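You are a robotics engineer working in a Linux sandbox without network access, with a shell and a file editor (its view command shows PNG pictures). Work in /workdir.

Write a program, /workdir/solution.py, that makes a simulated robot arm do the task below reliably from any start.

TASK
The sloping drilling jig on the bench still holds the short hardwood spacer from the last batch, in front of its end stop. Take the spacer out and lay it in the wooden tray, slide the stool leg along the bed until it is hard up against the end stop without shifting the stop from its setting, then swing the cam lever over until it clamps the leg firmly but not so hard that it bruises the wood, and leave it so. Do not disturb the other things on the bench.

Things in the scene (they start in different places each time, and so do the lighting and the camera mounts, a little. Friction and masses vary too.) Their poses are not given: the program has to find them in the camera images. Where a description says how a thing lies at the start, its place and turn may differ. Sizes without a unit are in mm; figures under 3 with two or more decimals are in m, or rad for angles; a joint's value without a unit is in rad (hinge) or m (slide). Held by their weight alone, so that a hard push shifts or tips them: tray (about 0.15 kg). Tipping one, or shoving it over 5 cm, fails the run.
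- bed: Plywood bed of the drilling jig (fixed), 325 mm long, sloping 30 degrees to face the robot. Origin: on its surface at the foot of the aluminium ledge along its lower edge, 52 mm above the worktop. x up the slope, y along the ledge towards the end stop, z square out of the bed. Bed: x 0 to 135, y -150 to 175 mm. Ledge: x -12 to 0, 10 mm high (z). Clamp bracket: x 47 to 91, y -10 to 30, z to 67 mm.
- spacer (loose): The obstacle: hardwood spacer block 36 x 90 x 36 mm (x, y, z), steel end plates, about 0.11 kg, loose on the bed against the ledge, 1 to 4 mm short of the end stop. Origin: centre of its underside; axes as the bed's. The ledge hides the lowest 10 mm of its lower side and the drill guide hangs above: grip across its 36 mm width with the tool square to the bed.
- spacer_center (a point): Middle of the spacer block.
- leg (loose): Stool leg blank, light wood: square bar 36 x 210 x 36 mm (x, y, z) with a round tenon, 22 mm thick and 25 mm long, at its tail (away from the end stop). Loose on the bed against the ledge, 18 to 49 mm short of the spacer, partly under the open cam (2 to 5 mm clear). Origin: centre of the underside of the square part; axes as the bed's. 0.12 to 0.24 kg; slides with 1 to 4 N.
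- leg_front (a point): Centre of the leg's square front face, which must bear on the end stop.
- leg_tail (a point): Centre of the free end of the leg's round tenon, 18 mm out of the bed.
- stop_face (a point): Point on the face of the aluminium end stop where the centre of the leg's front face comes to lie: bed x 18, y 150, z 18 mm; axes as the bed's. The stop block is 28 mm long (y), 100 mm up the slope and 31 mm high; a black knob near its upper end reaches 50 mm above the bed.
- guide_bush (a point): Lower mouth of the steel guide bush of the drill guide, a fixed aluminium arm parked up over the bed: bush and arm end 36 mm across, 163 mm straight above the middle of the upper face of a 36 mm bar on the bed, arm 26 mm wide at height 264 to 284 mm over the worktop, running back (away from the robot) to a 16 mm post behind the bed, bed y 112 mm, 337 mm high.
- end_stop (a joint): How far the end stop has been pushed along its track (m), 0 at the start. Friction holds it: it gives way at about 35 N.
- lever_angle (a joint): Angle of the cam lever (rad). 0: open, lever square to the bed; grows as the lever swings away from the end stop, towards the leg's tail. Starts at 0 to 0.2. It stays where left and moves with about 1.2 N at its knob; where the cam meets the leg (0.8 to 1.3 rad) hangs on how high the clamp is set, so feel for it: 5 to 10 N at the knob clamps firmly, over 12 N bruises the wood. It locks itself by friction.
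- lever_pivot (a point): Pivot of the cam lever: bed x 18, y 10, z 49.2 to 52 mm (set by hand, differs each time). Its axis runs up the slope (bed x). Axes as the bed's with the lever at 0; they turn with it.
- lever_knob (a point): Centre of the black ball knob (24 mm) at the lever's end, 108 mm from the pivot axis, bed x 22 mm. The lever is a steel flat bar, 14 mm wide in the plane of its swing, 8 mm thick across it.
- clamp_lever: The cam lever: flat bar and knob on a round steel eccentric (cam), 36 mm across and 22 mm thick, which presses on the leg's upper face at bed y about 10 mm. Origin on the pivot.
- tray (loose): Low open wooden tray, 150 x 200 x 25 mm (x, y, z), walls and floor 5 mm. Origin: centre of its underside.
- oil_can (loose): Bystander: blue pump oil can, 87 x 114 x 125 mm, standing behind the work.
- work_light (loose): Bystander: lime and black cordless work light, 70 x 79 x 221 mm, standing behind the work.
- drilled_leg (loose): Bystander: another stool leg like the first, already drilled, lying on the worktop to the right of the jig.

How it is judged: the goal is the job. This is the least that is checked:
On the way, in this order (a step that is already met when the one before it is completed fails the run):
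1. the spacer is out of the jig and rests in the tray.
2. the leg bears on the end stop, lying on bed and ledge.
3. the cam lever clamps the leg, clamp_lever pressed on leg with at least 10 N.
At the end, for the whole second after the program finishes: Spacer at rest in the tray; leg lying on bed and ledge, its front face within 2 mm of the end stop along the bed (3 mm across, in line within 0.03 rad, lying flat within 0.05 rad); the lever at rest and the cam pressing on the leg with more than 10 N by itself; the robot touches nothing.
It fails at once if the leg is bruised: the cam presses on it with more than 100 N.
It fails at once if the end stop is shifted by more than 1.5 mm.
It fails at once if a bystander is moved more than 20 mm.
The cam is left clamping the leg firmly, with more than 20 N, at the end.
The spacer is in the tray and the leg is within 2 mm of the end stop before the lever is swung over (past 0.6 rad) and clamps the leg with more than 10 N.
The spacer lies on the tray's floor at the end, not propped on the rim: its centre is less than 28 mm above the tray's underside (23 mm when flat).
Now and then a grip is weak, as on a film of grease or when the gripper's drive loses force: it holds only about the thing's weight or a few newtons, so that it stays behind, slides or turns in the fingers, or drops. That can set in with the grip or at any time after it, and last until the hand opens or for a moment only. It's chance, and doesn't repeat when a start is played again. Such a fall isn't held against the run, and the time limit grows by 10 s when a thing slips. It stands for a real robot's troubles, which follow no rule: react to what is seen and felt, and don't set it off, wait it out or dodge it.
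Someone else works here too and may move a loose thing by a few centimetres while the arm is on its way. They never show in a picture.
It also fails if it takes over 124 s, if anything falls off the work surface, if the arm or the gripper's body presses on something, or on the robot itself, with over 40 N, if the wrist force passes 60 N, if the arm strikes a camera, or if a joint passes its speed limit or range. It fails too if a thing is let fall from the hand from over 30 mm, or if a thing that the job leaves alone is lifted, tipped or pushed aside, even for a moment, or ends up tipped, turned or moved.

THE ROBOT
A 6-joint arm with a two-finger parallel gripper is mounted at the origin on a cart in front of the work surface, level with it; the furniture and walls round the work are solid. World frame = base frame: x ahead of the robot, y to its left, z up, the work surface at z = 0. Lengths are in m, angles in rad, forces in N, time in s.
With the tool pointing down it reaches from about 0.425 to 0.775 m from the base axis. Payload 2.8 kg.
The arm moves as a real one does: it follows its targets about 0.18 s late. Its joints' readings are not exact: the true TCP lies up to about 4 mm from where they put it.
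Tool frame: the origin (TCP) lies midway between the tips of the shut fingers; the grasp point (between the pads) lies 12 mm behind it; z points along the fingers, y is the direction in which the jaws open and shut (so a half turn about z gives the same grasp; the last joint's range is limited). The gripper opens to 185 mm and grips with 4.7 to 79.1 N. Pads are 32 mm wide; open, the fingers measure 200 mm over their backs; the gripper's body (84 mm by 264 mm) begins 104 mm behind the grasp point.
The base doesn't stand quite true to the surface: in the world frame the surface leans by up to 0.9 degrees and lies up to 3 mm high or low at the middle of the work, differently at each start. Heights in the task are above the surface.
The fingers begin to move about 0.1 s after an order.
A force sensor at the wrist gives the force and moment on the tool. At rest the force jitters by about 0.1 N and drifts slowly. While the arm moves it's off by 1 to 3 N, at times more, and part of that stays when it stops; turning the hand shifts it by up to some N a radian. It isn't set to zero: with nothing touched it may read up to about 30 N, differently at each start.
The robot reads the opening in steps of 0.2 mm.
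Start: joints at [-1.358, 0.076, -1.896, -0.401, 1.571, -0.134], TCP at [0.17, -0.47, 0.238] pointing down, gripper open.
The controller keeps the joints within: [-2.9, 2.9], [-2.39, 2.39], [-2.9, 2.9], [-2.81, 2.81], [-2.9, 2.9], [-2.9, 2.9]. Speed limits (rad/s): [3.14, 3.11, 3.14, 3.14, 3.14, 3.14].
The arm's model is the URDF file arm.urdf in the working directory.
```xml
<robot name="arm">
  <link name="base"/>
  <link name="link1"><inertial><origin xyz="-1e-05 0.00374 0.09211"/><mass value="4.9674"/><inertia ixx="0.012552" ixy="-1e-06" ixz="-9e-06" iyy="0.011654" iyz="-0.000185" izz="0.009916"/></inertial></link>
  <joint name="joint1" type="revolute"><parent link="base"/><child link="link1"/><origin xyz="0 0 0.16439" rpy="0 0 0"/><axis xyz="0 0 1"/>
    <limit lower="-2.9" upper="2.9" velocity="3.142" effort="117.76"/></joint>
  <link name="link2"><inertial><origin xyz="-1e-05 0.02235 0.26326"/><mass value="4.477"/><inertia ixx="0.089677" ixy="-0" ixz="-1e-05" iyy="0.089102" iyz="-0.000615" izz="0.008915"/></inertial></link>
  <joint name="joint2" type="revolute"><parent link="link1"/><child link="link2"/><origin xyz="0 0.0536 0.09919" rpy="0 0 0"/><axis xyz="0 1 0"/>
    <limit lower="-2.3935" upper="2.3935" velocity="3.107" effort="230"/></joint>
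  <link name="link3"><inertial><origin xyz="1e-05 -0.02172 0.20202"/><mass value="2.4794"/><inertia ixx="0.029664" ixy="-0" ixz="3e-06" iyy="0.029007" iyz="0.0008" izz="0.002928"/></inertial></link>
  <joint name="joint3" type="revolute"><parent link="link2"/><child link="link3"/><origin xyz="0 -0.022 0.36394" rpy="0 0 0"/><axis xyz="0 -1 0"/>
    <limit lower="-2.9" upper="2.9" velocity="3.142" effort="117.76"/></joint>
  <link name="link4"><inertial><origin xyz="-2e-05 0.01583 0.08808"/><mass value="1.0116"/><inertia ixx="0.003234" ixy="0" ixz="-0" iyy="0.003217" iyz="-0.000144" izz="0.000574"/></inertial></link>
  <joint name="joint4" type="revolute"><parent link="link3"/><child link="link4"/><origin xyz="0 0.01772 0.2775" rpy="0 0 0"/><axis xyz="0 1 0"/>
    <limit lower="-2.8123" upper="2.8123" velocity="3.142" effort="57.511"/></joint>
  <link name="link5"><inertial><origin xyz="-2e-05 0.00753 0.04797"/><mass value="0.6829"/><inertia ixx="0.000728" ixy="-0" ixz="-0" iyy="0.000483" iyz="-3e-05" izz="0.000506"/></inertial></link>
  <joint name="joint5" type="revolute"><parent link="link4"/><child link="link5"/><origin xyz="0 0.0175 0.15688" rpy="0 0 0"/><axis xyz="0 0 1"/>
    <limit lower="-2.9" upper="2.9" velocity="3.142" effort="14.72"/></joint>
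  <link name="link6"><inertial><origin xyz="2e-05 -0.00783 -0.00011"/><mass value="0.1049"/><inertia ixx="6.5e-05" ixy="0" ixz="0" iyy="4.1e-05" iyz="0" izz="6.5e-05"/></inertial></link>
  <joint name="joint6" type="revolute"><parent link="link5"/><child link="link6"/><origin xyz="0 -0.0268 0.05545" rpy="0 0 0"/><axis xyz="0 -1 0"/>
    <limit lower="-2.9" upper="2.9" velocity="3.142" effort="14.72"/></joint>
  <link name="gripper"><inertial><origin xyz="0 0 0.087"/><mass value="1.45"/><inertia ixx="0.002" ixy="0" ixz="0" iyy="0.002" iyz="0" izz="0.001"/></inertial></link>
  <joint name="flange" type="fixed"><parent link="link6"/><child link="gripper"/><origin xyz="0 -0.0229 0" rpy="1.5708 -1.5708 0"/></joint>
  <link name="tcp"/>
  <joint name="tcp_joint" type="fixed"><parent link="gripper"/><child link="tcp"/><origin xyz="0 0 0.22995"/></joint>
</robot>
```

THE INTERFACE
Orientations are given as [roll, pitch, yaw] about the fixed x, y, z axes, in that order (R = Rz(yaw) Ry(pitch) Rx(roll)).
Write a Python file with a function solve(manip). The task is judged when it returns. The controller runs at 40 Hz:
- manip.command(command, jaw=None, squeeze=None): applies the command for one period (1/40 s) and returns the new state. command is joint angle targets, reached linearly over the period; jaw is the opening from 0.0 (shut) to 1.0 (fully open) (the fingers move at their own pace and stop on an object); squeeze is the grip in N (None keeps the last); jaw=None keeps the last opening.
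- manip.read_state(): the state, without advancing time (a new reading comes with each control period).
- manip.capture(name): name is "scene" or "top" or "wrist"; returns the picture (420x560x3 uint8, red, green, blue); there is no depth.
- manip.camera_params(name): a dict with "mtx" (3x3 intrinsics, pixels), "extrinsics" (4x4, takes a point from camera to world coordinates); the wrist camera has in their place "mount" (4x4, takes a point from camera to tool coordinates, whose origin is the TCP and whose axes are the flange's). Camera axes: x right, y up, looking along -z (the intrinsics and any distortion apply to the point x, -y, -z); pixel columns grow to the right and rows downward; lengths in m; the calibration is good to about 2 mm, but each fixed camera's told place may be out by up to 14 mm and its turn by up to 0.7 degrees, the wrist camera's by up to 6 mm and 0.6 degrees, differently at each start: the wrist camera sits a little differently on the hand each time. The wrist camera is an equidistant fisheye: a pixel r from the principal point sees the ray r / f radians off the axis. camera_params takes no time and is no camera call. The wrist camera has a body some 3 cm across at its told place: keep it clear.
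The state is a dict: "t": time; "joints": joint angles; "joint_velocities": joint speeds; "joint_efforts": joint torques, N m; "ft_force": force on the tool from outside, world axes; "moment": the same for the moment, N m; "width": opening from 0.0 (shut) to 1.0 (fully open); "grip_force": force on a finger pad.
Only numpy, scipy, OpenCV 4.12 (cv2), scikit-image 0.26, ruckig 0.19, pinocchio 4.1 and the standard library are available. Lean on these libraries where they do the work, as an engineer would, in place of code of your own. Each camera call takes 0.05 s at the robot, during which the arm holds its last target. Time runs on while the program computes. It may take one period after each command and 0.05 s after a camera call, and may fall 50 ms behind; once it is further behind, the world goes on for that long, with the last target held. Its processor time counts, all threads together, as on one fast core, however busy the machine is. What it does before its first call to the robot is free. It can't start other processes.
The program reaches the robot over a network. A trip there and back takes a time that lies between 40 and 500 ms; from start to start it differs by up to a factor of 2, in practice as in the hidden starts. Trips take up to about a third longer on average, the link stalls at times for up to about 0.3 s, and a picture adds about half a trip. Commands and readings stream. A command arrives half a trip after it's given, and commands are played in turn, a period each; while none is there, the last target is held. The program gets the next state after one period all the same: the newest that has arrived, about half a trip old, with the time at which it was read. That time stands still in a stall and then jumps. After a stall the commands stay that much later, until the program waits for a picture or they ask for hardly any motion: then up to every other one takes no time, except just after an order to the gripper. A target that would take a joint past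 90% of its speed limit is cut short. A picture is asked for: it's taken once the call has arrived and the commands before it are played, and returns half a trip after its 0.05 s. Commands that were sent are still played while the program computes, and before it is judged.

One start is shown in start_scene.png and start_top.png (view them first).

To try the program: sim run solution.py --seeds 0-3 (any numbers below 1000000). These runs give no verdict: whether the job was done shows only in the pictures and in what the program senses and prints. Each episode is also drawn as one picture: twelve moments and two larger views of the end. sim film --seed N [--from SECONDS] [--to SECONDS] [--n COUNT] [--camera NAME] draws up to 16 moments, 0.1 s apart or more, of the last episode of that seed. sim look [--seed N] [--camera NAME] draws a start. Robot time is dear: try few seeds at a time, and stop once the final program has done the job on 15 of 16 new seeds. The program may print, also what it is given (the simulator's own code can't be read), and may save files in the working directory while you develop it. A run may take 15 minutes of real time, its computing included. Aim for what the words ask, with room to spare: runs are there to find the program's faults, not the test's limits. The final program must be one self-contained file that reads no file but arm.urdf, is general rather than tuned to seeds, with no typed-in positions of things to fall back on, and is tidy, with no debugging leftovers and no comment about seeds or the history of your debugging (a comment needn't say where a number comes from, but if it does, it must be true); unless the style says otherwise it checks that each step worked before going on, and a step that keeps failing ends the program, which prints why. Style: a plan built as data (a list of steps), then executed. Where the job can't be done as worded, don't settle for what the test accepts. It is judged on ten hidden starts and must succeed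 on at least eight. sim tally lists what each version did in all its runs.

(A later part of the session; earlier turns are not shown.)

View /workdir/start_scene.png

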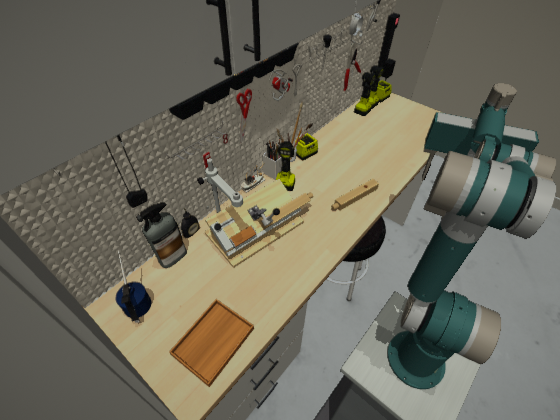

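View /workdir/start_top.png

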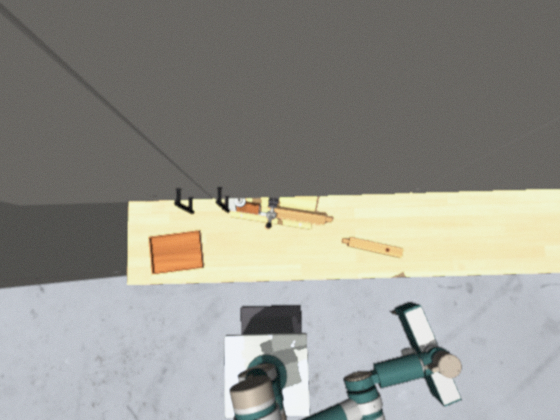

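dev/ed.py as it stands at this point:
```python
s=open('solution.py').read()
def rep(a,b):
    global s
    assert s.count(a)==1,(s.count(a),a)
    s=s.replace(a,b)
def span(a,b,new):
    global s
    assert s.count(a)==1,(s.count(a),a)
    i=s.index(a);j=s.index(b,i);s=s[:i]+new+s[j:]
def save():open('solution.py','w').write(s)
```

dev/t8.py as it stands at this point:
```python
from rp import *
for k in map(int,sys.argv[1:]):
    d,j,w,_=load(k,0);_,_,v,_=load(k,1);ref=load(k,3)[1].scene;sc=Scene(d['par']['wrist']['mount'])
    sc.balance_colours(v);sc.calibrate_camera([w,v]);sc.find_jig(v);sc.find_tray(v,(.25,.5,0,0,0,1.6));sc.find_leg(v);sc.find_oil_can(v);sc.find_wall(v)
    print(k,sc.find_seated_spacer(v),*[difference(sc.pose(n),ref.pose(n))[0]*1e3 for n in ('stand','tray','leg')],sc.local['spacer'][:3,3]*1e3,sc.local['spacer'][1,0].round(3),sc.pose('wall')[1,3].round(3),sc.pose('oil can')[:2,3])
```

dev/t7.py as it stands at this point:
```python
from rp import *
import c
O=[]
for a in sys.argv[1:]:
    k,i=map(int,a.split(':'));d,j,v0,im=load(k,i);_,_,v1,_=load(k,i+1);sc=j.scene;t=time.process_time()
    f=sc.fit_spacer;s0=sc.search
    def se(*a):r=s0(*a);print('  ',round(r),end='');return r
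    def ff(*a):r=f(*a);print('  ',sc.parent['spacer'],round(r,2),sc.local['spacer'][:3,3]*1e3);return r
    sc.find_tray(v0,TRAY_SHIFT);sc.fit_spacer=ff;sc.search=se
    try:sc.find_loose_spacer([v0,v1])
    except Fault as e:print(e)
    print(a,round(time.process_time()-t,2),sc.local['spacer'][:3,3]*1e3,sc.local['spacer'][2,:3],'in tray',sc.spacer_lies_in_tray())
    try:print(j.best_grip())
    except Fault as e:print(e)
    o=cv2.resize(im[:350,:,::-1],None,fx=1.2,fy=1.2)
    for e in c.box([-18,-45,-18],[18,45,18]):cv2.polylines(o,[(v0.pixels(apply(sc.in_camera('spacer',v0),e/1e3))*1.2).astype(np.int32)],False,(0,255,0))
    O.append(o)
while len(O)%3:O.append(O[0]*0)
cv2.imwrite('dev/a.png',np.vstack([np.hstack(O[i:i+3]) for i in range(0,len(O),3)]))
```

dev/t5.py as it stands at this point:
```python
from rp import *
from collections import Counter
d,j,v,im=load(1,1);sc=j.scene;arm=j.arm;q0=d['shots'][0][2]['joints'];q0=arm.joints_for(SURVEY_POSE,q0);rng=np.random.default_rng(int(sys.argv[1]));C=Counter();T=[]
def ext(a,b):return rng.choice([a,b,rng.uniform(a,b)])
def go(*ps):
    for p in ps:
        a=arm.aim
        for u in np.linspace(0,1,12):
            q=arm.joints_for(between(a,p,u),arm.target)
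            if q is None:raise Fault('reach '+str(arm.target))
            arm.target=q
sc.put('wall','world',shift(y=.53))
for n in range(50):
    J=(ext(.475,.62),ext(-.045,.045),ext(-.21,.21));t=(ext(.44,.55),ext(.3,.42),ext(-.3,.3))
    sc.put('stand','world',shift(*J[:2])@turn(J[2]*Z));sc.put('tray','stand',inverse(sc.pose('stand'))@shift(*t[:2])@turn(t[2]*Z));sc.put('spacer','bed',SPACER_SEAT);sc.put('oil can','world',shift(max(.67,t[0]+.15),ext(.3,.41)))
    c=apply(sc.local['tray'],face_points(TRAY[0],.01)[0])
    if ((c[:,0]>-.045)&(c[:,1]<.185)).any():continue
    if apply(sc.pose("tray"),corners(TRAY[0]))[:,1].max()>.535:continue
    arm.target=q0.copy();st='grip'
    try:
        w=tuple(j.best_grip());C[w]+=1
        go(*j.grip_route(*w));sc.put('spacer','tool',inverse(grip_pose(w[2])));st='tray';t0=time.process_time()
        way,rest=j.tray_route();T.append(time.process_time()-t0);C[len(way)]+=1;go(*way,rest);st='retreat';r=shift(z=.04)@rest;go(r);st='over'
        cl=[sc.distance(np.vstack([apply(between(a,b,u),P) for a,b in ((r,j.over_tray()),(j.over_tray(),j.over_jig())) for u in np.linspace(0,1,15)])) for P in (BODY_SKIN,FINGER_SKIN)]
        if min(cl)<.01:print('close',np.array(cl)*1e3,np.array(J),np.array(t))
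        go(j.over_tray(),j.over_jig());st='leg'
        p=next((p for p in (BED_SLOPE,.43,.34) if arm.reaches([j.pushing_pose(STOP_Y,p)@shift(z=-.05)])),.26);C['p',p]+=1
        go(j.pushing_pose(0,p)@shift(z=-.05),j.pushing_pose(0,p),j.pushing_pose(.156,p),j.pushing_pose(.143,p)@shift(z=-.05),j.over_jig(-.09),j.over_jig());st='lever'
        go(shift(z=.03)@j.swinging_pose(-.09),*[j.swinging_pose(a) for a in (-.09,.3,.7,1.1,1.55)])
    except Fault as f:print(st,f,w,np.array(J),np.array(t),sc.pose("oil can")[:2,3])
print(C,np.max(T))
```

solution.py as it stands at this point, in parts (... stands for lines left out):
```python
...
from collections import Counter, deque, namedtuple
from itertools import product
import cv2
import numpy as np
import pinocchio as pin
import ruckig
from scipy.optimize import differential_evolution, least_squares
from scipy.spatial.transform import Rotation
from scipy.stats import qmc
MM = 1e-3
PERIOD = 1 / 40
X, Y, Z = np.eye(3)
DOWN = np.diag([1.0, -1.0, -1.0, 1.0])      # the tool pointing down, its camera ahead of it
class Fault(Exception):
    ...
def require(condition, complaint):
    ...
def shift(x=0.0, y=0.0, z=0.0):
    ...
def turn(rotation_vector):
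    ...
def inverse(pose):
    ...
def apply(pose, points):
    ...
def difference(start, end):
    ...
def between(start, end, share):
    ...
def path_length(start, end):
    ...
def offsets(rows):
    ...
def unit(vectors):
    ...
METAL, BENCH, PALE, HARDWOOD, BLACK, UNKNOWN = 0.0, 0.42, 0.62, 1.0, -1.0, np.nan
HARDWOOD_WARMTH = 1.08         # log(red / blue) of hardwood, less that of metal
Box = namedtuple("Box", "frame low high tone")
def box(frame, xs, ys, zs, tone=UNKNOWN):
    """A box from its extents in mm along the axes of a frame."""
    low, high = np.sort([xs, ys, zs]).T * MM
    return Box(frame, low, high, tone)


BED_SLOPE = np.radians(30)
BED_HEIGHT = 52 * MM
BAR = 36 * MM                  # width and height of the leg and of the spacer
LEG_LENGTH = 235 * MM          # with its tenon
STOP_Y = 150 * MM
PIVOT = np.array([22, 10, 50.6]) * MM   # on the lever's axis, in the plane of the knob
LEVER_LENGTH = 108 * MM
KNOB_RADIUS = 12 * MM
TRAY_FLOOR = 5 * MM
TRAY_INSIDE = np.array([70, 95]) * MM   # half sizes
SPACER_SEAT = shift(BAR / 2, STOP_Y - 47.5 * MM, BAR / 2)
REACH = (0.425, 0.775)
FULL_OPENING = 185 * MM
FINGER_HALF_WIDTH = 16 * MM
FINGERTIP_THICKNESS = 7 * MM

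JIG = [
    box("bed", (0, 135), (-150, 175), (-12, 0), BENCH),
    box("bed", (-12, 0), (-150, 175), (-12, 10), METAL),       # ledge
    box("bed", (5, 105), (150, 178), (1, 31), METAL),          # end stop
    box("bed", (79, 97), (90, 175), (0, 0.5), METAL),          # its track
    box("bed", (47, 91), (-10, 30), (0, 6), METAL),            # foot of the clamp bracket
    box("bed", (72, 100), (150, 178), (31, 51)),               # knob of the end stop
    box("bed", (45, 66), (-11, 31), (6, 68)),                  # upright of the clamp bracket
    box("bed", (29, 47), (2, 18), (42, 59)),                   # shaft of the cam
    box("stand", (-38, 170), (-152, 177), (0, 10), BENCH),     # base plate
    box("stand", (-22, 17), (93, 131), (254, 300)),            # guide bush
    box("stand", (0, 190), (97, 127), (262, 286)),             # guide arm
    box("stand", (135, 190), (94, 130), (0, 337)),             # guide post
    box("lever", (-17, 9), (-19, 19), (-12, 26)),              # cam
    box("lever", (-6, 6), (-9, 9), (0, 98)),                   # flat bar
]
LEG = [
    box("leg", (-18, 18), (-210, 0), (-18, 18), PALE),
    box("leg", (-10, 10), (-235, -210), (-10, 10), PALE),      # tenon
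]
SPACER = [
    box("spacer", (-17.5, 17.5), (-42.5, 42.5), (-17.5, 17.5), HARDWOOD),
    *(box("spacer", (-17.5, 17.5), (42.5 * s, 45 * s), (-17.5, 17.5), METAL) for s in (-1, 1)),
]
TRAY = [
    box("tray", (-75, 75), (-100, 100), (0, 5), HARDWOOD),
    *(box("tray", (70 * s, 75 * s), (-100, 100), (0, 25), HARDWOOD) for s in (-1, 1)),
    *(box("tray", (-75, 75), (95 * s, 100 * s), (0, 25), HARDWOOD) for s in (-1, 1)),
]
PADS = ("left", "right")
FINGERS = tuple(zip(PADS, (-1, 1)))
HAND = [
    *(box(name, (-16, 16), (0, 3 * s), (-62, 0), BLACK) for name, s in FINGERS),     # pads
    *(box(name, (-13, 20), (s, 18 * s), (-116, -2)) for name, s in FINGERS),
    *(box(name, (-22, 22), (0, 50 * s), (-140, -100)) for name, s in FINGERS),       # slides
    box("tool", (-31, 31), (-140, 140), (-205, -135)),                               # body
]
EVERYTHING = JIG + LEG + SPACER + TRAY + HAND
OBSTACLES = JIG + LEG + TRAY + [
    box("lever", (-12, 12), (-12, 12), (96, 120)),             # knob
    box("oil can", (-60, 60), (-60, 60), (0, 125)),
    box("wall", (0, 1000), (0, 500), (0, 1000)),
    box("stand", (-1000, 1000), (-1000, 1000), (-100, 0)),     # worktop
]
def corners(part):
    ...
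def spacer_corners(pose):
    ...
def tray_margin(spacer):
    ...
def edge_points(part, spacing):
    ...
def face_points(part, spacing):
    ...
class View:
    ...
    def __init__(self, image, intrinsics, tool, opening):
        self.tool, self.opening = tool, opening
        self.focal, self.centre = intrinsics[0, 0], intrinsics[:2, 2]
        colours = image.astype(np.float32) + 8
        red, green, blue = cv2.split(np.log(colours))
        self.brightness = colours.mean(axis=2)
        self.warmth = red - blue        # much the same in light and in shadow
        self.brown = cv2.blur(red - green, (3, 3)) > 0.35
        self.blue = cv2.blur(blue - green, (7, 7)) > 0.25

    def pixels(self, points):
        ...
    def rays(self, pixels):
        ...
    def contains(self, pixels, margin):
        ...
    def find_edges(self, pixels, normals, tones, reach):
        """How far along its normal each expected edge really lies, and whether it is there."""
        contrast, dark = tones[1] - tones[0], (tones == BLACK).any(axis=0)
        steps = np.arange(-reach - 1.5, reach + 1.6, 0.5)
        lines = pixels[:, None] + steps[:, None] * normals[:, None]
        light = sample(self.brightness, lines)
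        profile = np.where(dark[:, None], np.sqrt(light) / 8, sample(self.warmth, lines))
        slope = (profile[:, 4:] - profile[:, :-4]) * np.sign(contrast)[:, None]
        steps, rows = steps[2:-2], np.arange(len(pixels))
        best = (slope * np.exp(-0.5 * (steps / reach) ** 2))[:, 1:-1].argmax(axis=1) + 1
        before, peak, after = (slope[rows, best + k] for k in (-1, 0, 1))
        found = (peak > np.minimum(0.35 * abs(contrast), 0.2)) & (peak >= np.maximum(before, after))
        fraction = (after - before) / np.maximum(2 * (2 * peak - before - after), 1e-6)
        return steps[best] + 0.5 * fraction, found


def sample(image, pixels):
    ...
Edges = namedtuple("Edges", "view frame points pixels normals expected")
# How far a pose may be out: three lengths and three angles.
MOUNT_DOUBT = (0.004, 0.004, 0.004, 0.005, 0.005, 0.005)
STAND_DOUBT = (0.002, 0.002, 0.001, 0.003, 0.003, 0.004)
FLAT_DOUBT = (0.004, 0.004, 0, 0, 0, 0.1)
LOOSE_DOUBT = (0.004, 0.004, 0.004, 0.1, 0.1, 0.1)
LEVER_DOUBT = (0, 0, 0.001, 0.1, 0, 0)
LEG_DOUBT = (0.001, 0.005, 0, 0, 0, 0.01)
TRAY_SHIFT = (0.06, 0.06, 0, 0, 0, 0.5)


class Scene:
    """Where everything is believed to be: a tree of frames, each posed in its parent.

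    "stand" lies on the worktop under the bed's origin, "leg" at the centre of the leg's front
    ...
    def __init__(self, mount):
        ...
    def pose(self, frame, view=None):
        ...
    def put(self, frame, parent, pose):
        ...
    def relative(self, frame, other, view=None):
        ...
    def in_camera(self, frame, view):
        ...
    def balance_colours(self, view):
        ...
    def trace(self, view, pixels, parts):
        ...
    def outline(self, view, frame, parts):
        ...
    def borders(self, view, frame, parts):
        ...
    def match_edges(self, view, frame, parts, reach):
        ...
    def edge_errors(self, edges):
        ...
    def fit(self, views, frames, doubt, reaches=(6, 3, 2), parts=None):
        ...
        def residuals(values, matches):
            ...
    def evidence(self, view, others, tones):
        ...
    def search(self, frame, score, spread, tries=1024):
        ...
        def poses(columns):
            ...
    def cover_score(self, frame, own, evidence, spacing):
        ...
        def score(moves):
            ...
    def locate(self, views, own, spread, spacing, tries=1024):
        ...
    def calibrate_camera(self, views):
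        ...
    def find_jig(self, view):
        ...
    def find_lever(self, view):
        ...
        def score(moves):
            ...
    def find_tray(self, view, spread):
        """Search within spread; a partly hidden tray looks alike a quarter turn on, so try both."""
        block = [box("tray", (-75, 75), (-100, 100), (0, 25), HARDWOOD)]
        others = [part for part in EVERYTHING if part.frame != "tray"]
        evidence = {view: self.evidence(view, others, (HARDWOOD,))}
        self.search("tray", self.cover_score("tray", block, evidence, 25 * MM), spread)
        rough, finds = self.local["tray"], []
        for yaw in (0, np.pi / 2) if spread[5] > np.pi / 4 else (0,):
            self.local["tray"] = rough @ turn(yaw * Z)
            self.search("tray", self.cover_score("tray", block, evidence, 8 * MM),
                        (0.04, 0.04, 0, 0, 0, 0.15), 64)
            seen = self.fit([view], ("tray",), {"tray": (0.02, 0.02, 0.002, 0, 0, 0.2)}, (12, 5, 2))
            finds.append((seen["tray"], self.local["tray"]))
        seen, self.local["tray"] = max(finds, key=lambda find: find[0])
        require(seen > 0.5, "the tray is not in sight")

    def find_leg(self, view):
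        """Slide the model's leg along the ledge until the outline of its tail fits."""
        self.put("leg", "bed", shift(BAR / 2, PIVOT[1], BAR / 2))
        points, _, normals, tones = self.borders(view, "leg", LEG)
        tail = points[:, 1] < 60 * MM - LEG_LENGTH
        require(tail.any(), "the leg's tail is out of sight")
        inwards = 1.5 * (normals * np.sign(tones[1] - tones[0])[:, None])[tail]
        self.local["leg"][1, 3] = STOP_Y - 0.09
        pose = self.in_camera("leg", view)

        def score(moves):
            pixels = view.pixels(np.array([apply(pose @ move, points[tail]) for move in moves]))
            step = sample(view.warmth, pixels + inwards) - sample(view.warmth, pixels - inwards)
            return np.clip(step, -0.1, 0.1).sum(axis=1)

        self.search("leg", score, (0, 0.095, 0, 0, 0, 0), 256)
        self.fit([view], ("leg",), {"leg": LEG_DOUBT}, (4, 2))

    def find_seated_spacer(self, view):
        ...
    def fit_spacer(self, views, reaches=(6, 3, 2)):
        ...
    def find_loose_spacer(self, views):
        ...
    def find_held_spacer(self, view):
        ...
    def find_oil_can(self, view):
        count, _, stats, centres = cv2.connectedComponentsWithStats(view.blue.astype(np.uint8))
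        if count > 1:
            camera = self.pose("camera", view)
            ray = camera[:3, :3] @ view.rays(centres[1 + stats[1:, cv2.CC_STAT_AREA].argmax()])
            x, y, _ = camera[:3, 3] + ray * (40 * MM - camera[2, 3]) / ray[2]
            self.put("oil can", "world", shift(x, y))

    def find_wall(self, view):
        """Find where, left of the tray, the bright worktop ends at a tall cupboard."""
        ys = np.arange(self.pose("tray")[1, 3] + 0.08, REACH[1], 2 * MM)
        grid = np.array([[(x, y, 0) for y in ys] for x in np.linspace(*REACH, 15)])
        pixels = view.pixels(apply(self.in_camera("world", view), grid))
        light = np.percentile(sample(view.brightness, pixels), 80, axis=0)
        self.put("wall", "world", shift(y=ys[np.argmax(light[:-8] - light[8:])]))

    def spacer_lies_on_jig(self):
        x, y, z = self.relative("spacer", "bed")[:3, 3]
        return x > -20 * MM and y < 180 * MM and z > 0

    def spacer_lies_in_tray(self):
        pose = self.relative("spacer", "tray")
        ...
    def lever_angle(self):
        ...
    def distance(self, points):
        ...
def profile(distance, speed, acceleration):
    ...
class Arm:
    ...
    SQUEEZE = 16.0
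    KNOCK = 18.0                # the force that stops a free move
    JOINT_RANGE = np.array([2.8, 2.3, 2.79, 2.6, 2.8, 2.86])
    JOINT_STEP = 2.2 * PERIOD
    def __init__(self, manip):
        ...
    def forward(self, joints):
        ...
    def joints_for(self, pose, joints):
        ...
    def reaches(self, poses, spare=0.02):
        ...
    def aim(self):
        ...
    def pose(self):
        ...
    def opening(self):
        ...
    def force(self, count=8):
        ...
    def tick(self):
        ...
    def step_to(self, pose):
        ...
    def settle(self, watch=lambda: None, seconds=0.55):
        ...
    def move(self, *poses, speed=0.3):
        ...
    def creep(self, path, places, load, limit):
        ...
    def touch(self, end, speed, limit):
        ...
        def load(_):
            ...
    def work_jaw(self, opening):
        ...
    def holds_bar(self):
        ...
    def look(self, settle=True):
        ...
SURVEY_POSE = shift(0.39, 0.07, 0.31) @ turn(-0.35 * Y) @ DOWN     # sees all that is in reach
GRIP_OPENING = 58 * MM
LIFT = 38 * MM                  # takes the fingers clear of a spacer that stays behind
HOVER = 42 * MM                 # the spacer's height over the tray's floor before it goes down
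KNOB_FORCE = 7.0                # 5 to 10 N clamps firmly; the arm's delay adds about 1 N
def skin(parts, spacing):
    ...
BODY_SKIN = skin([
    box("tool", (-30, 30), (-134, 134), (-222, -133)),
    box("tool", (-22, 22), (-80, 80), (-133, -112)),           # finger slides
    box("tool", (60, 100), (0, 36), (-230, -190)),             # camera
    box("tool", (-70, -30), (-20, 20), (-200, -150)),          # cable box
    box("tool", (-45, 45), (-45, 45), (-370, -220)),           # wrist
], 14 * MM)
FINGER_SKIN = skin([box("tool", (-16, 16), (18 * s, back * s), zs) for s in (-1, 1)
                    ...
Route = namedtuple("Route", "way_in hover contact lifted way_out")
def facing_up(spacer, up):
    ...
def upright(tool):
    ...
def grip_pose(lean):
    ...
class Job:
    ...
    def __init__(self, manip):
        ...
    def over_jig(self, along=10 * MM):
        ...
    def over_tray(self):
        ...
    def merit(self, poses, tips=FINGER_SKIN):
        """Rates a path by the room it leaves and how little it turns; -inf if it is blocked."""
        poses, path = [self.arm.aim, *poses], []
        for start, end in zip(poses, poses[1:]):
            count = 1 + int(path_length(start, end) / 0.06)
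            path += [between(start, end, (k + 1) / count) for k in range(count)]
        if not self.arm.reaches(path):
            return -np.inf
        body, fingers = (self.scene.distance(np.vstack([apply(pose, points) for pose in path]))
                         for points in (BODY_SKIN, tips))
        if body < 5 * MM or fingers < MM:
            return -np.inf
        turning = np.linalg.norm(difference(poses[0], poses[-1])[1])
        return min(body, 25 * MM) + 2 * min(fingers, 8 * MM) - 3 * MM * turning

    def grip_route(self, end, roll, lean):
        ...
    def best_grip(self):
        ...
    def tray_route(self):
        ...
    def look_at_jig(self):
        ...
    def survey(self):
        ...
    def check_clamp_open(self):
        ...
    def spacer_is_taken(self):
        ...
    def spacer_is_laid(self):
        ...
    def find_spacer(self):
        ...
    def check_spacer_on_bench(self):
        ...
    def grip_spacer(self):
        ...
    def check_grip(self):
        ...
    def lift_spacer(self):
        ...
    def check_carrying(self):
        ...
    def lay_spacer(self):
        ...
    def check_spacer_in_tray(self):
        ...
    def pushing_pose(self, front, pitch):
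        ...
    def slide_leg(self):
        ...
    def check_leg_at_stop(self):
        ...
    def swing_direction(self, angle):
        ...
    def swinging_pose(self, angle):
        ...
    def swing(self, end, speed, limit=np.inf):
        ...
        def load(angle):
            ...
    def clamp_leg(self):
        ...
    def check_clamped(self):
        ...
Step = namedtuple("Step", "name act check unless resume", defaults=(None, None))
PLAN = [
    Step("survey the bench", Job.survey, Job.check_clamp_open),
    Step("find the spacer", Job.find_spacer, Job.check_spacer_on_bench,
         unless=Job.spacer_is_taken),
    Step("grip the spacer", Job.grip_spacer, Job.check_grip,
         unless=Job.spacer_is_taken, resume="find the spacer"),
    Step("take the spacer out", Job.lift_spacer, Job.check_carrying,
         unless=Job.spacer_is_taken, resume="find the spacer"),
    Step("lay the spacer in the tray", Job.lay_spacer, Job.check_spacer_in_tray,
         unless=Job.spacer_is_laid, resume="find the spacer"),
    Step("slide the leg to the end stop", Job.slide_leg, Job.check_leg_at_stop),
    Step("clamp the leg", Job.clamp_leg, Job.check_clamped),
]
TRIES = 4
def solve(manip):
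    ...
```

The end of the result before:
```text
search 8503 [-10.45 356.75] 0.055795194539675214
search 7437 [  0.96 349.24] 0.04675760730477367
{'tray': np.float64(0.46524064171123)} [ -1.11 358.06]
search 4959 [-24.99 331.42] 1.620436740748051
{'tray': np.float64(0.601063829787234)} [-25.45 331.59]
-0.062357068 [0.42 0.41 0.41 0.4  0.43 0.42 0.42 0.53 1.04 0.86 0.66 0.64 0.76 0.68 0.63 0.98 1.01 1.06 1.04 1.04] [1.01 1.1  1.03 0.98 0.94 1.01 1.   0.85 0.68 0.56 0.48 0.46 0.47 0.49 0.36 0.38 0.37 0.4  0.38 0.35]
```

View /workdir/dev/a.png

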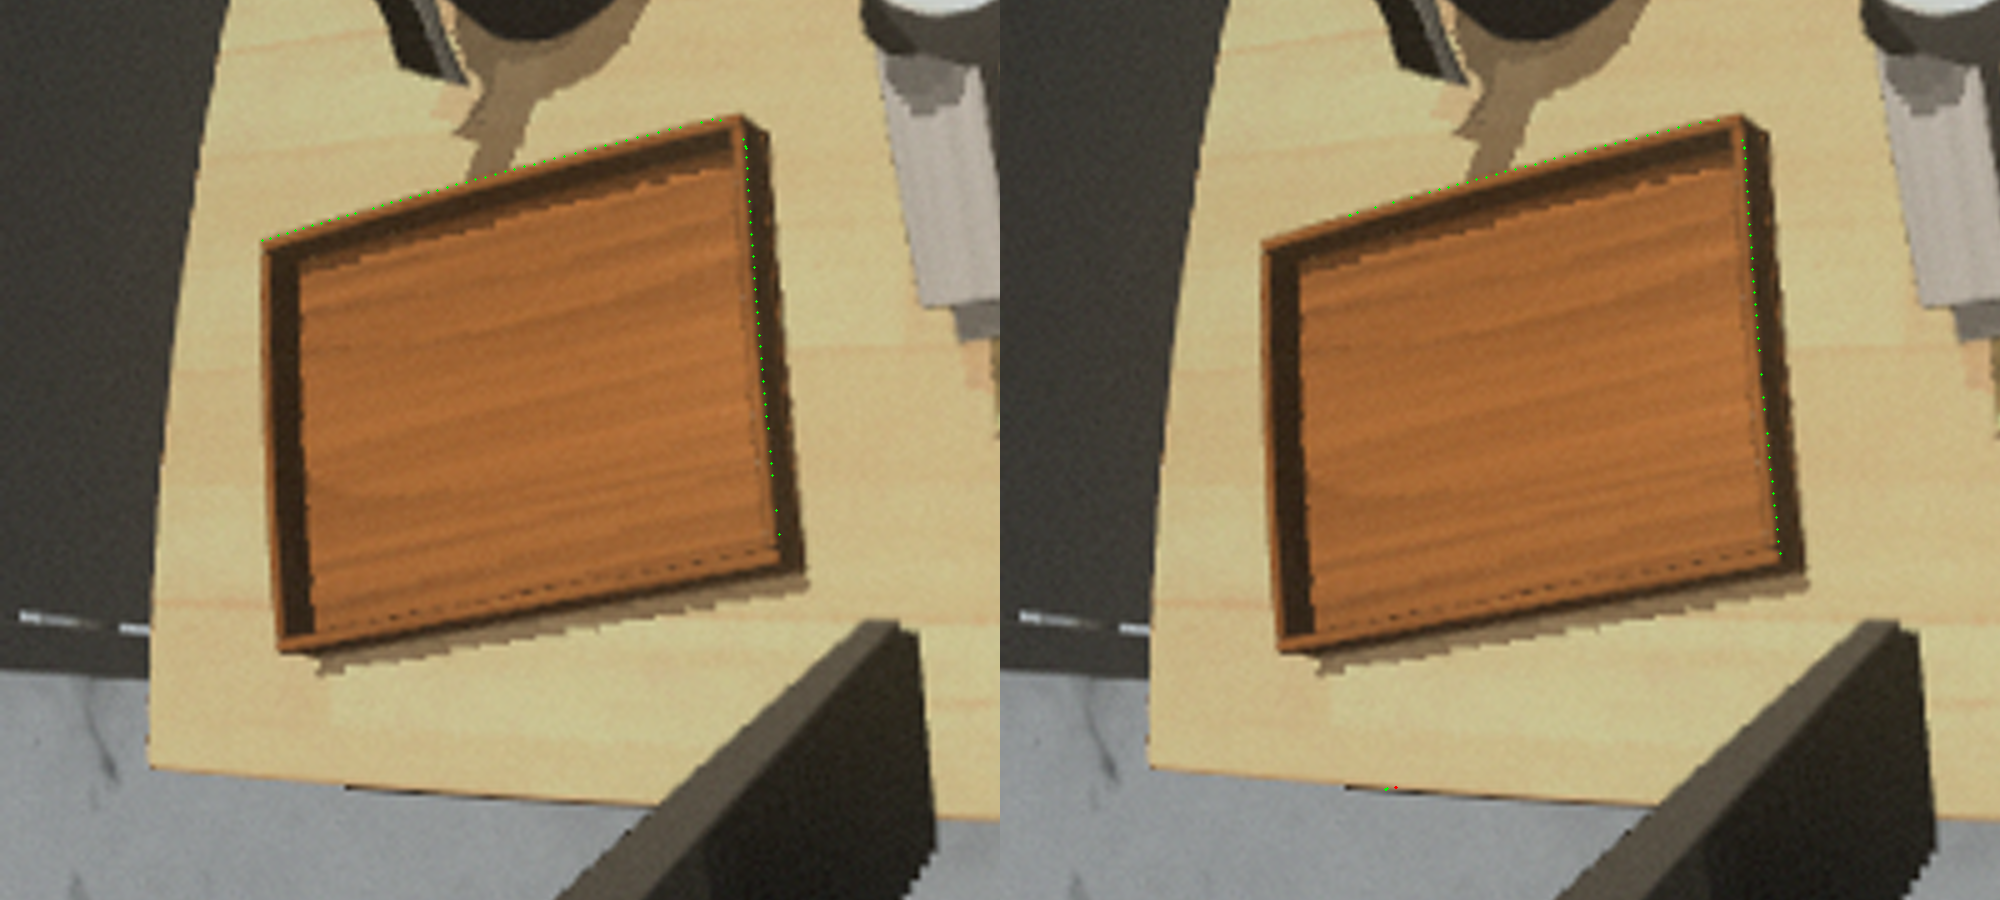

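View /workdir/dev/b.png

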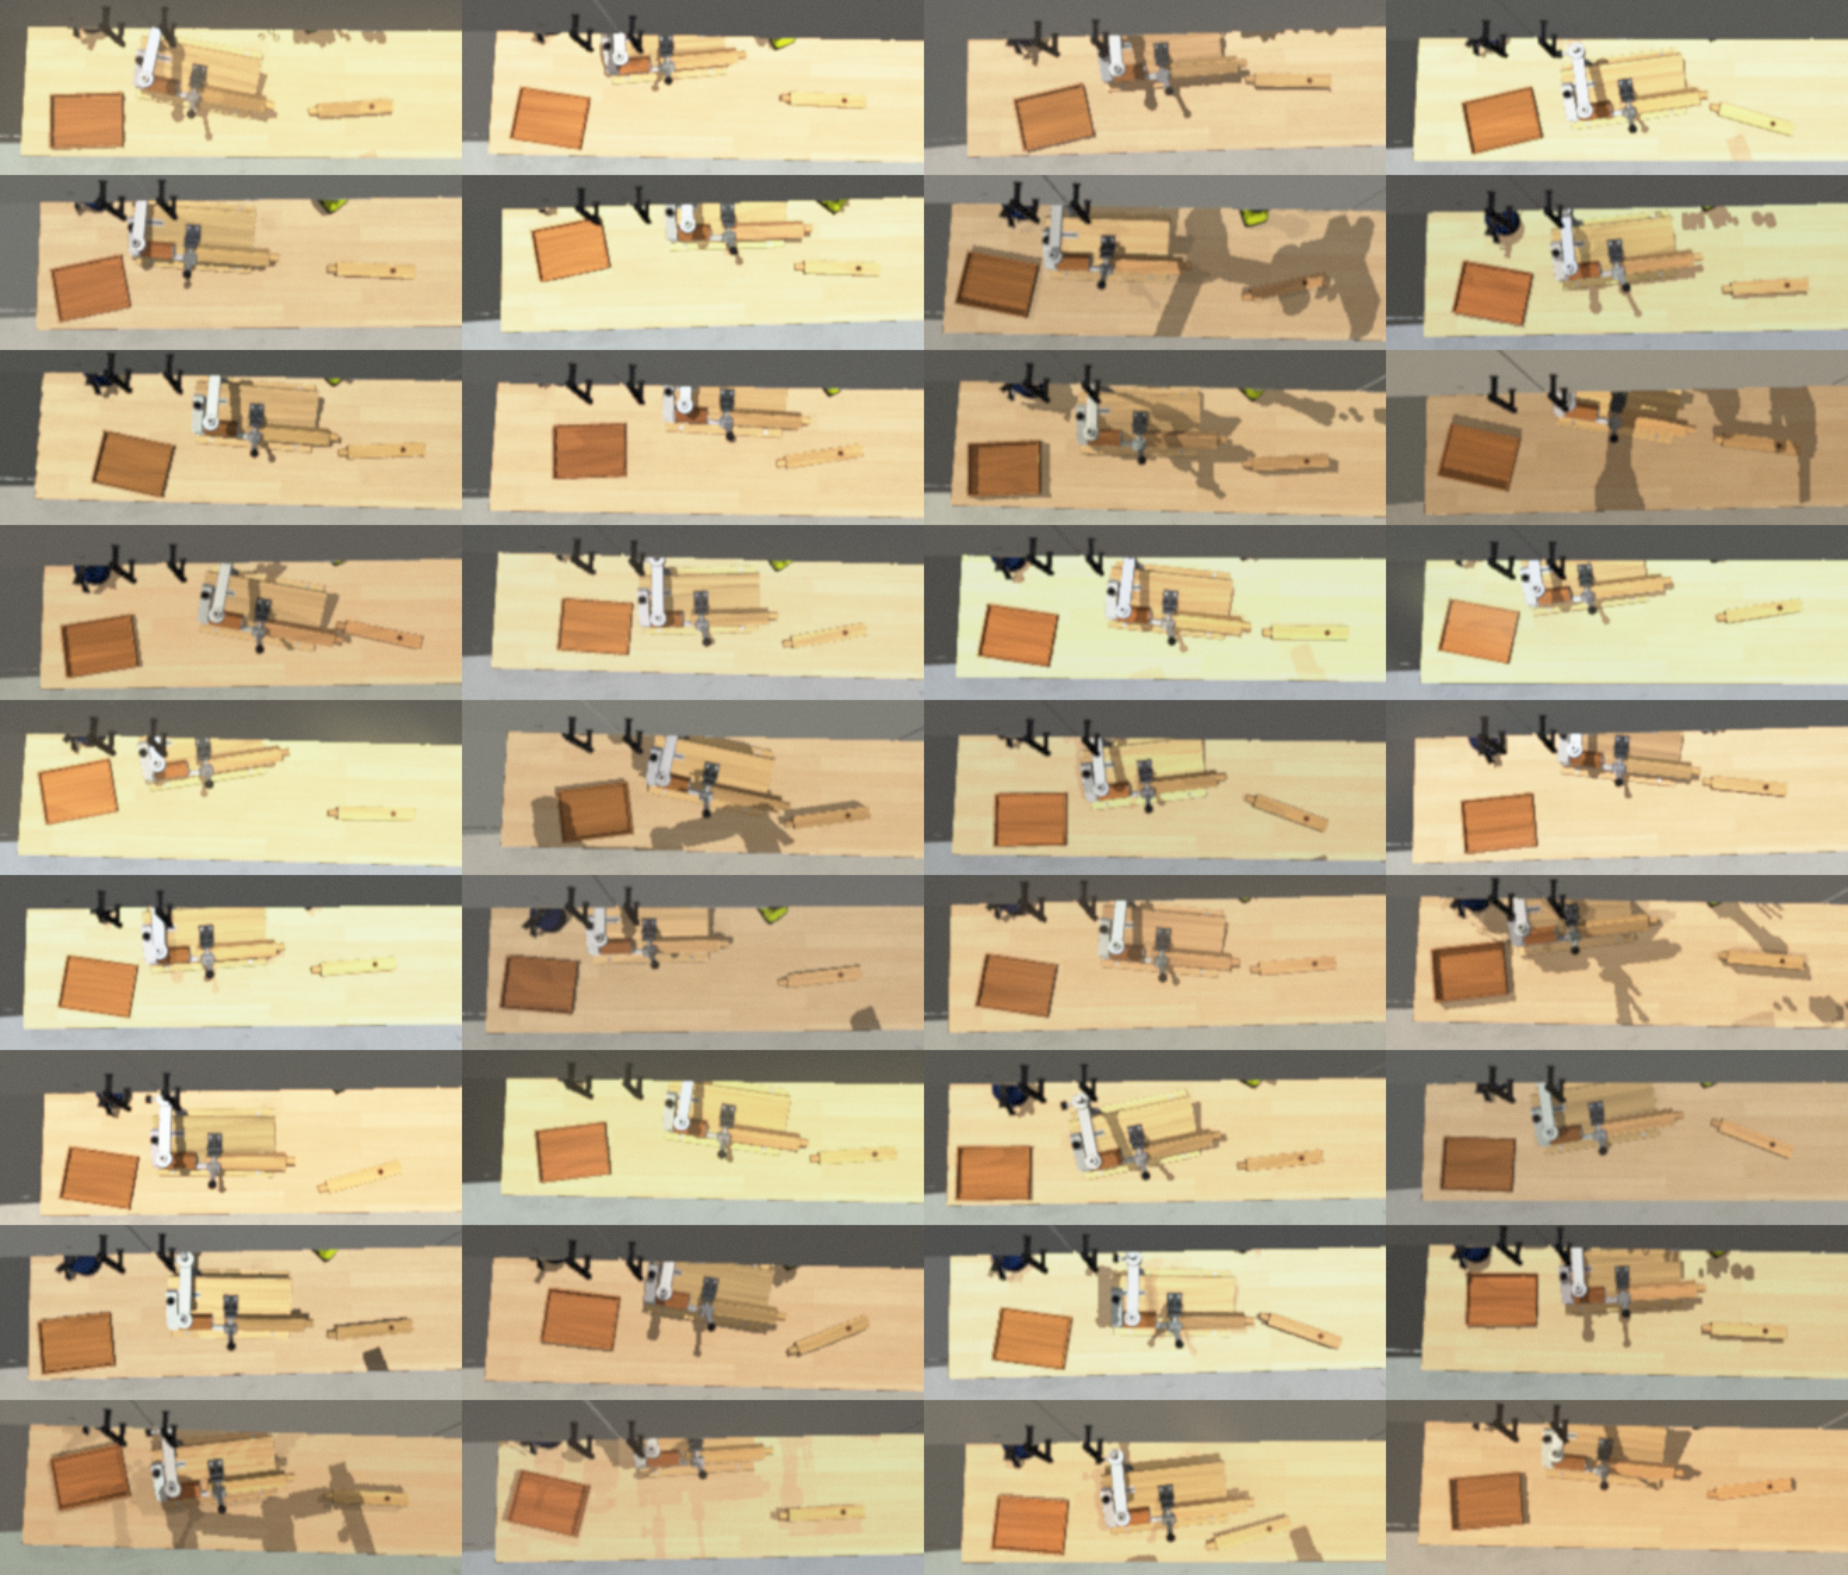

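```bash
cd /workdir; export OMP_NUM_THREADS=1; python - <<'E'
import sys;sys.path[:0]=['dev']
from ed import *
rep('''        colours = image.astype(np.float32) + 8
''','''        haze = np.percentile(cv2.blur(image, (5, 5))[::3, ::3].min(axis=2), 2)
        colours = np.maximum(image - np.float32(haze), 0) + 8
''')
rep('''        light = sample(self.brightness, lines)
        profile = np.where(dark[:, None], np.sqrt(light) / 8, sample(self.warmth, lines))
        slope = (profile[:, 4:] - profile[:, :-4]) * np.sign(contrast)[:, None]
''','''        light, cue = sample(self.brightness, lines), sample(self.warmth, lines)
        cue[dark] = np.sqrt(light[dark]) / 8
        cue[woods] -= 0.25 * np.log(light[woods])       # unlit hardwood shows little colour
        slope = (cue[:, 4:] - cue[:, :-4]) * np.sign(contrast)[:, None]
''')
rep('''        steps = np.arange(-reach''','''        woods = (tones.max(axis=0) == HARDWOOD) & (tones.min(axis=0) > METAL)
        steps = np.arange(-reach''')
span('''        self.search("tray", self.cover_score("tray", block, evidence, 25''','    def find_leg','''        before = self.local["tray"]
        self.search("tray", self.cover_score("tray", block, evidence, 25 * MM), spread)
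        rough, finds = self.local["tray"], [(0, before)]
        for yaw in (0, np.pi / 2):
            self.local["tray"] = rough @ turn(yaw * Z)
            covered = self.search("tray", self.cover_score("tray", block, evidence, 8 * MM),
                                  (0.04, 0.04, 0, 0, 0, 0.2), 64)
            seen = self.fit([view], ("tray",), {"tray": TRAY_DOUBT}, (12, 5, 2))["tray"]
            if seen > 0.45:
                finds.append((covered * seen, self.local["tray"]))
        score, self.local["tray"] = max(finds, key=lambda find: find[0])
        require(score > 0, "the tray is not in sight")

''')
rep('TRAY_SHIFT = (','TRAY_DOUBT = (0.02, 0.02, 0.002, 0, 0, 0.2)\nTRAY_SHIFT = (')
span('    def find_wall','    def spacer_lies_on_jig','''    def find_wall(self, view):
        """Find where, left of the tray, the worktop's colour gives way to a tall grey cabinet."""
        ys = self.pose("tray")[1, 3] + np.arange(0.09, 0.5, 2 * MM)
        grid = np.array([[(x, y, 0) for y in ys] for x in np.linspace(*REACH, 15)])
        pixels = view.pixels(apply(self.in_camera("world", view), grid))
        colour = np.percentile(sample(view.brightness * (view.warmth - self.grey), pixels), 70, axis=0)
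        self.put("wall", "world", shift(y=ys[np.argmax(colour < 0.55 * colour[0])]))

''')
rep('box("wall", (0, 1000), (0, 500)','box("wall", (0, 1000), (-15, 500)')
rep('body < 5 * MM','body < 8 * MM')
save()
t=open('dev/t5.py').read().replace("ext(.475,.62),ext(-.045,.045)","ext(.48,.63),ext(-.12,.05)").replace("ext(.44,.55),ext(.3,.42)","ext(.44,.6),ext(.26,.42)").replace("shift(y=.53)","shift(y=.54)").replace("t[0]+.15","t[0]+.14");open('dev/t5.py','w').write(t)
E
python dev/t8.py 3 4 5 6 11 13 14 15; python dev/t7.py 14:10 | tail -8; for i in 1 2 3 4; do python dev/t5.py $i > dev/o$i.txt 2>&1 & done; wait; cat dev/o[1234].txt
```

```text
3 True [ 1.02 -1.65  1.43] [ 1.77 -1.81  1.46] [ 1.09 -1.81  1.43] [ 18.22 102.33  18.  ] 0.002 0.449 [0.71 0.39]
4 True [ 1.79 -1.8   0.8 ] [ 1.63 -2.02  1.23] [ 1.75 -1.82  0.8 ] [ 18.46 102.52  18.  ] 0.004 0.408 [0.67 0.39]
5 True [ 1.03 -0.96  0.65] [ 1.77 -0.77  1.35] [ 1.06 -1.1   0.69] [ 17.93 101.75  18.  ] -0.0 0.507 [0.67 0.3 ]
6 True [ 2.27 -1.73 -0.63] [ 2.07 -1.74 -0.66] [ 2.08 -2.   -0.65] [ 17.72 101.98  18.  ] 0.001 0.536 [0.67 0.39]
11 True [ 2.19 -1.31  0.41] [ 2.85 -1.24  1.31] [ 2.18 -1.48  0.48] [ 18.   103.42  18.  ] 0.004 0.538 [0.76 0.37]
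13 True [ 1.38 -0.65 -0.01] [ 1.27 -0.54 -0.4 ] [ 1.37 -0.55 -0.02] [ 18.06 101.61  18.  ] 0.005 0.503 [0.68 0.36]
14 True [-0.61 -0.39 -0.17] [-23.79 -21.32   1.89] [-0.55 -0.12 -0.16] [ 18.11 103.49  18.  ] 0.006 0.532 [0.68 0.38]
15 True [ 0.41 -1.64  0.83] [ 0.62 -1.84  1.2 ] [ 0.44 -1.72  0.83] [ 18.21 101.47  18.  ] 0.003 0.541 [0.72 0.32]
   86   -241   bed 0.02 [23.0764 21.159  18.    ]
   407   bed 0.09 [34.4678  1.885  41.7498]
   100   106   tray 0.55 [-17.4415 -22.4407  23.    ]
   343   tray 0.85 [-25.3212 -24.5025  35.6932]
   1139   1086   stand 0.0 [  26.3896 -108.7117   18.    ]
   1509   stand 0.0 [  12.8778 -100.2214   51.9599]
14:10 1.39 [-45.1021 314.9514  34.2139] [-0.0188  0.236   0.9716] in tray False
[0, 0, 0]
close [ 8.4  37.32] [ 0.56  0.05 -0.21] [ 0.6   0.42 -0.17]
close [ 8.2  32.47] [ 0.49 -0.12  0.21] [ 0.6   0.32 -0.3 ]
Counter({(0, 0, 0.7): 23, ('p', np.float64(0.5235987755982988)): 23, 1: 17, 2: 10, (0, 0.3, 0.55): 4, ('p', 0.34): 2, ('p', 0.43): 2}) 1.3042752340000003
tray the hand has no room over the tray (0, 0.3, 0.55) [ 0.48 -0.12  0.21] [ 0.6   0.29 -0.3 ] [0.74 0.3 ]
tray the hand has no room over the tray (0, 0.3, 0.55) [ 0.48 -0.1   0.21] [0.6  0.27 0.3 ] [0.74 0.31]
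tray the hand has no room over the tray (0, 0, 0.7) [ 0.48 -0.03  0.21] [ 0.6   0.38 -0.3 ] [0.74 0.41]
Counter({(0, 0, 0.7): 22, 1: 22, ('p', np.float64(0.5235987755982988)): 21, (0, 0.3, 0.55): 4, ('p', 0.43): 2, 2: 1}) 0.9625029099999995
tray the hand has no room over the tray (0, 0.3, 0.55) [ 0.49 -0.12  0.21] [ 0.6   0.26 -0.09] [0.74 0.41]
tray the hand has no room over the tray (0, 0.3, 0.55) [ 0.48 -0.11  0.21] [0.55 0.41 0.3 ] [0.69 0.41]
Counter({(0, 0, 0.7): 21, ('p', np.float64(0.5235987755982988)): 20, 1: 18, 2: 3, (0, 0.3, 0.55): 2, ('p', 0.34): 1}) 1.2536824279999998
tray the hand has no room over the tray (0, 0, 0.7) [0.48 0.05 0.21] [0.6  0.41 0.3 ] [0.74 0.41]
tray the hand has no room over the tray (0, 0, 0.7) [0.48 0.05 0.03] [0.6  0.35 0.3 ] [0.74 0.41]
Counter({(0, 0, 0.7): 28, ('p', np.float64(0.5235987755982988)): 28, 1: 26, (0, 0.3, 0.55): 3, 2: 3, ('p', 0.43): 1}) 1.3162333050000008
```

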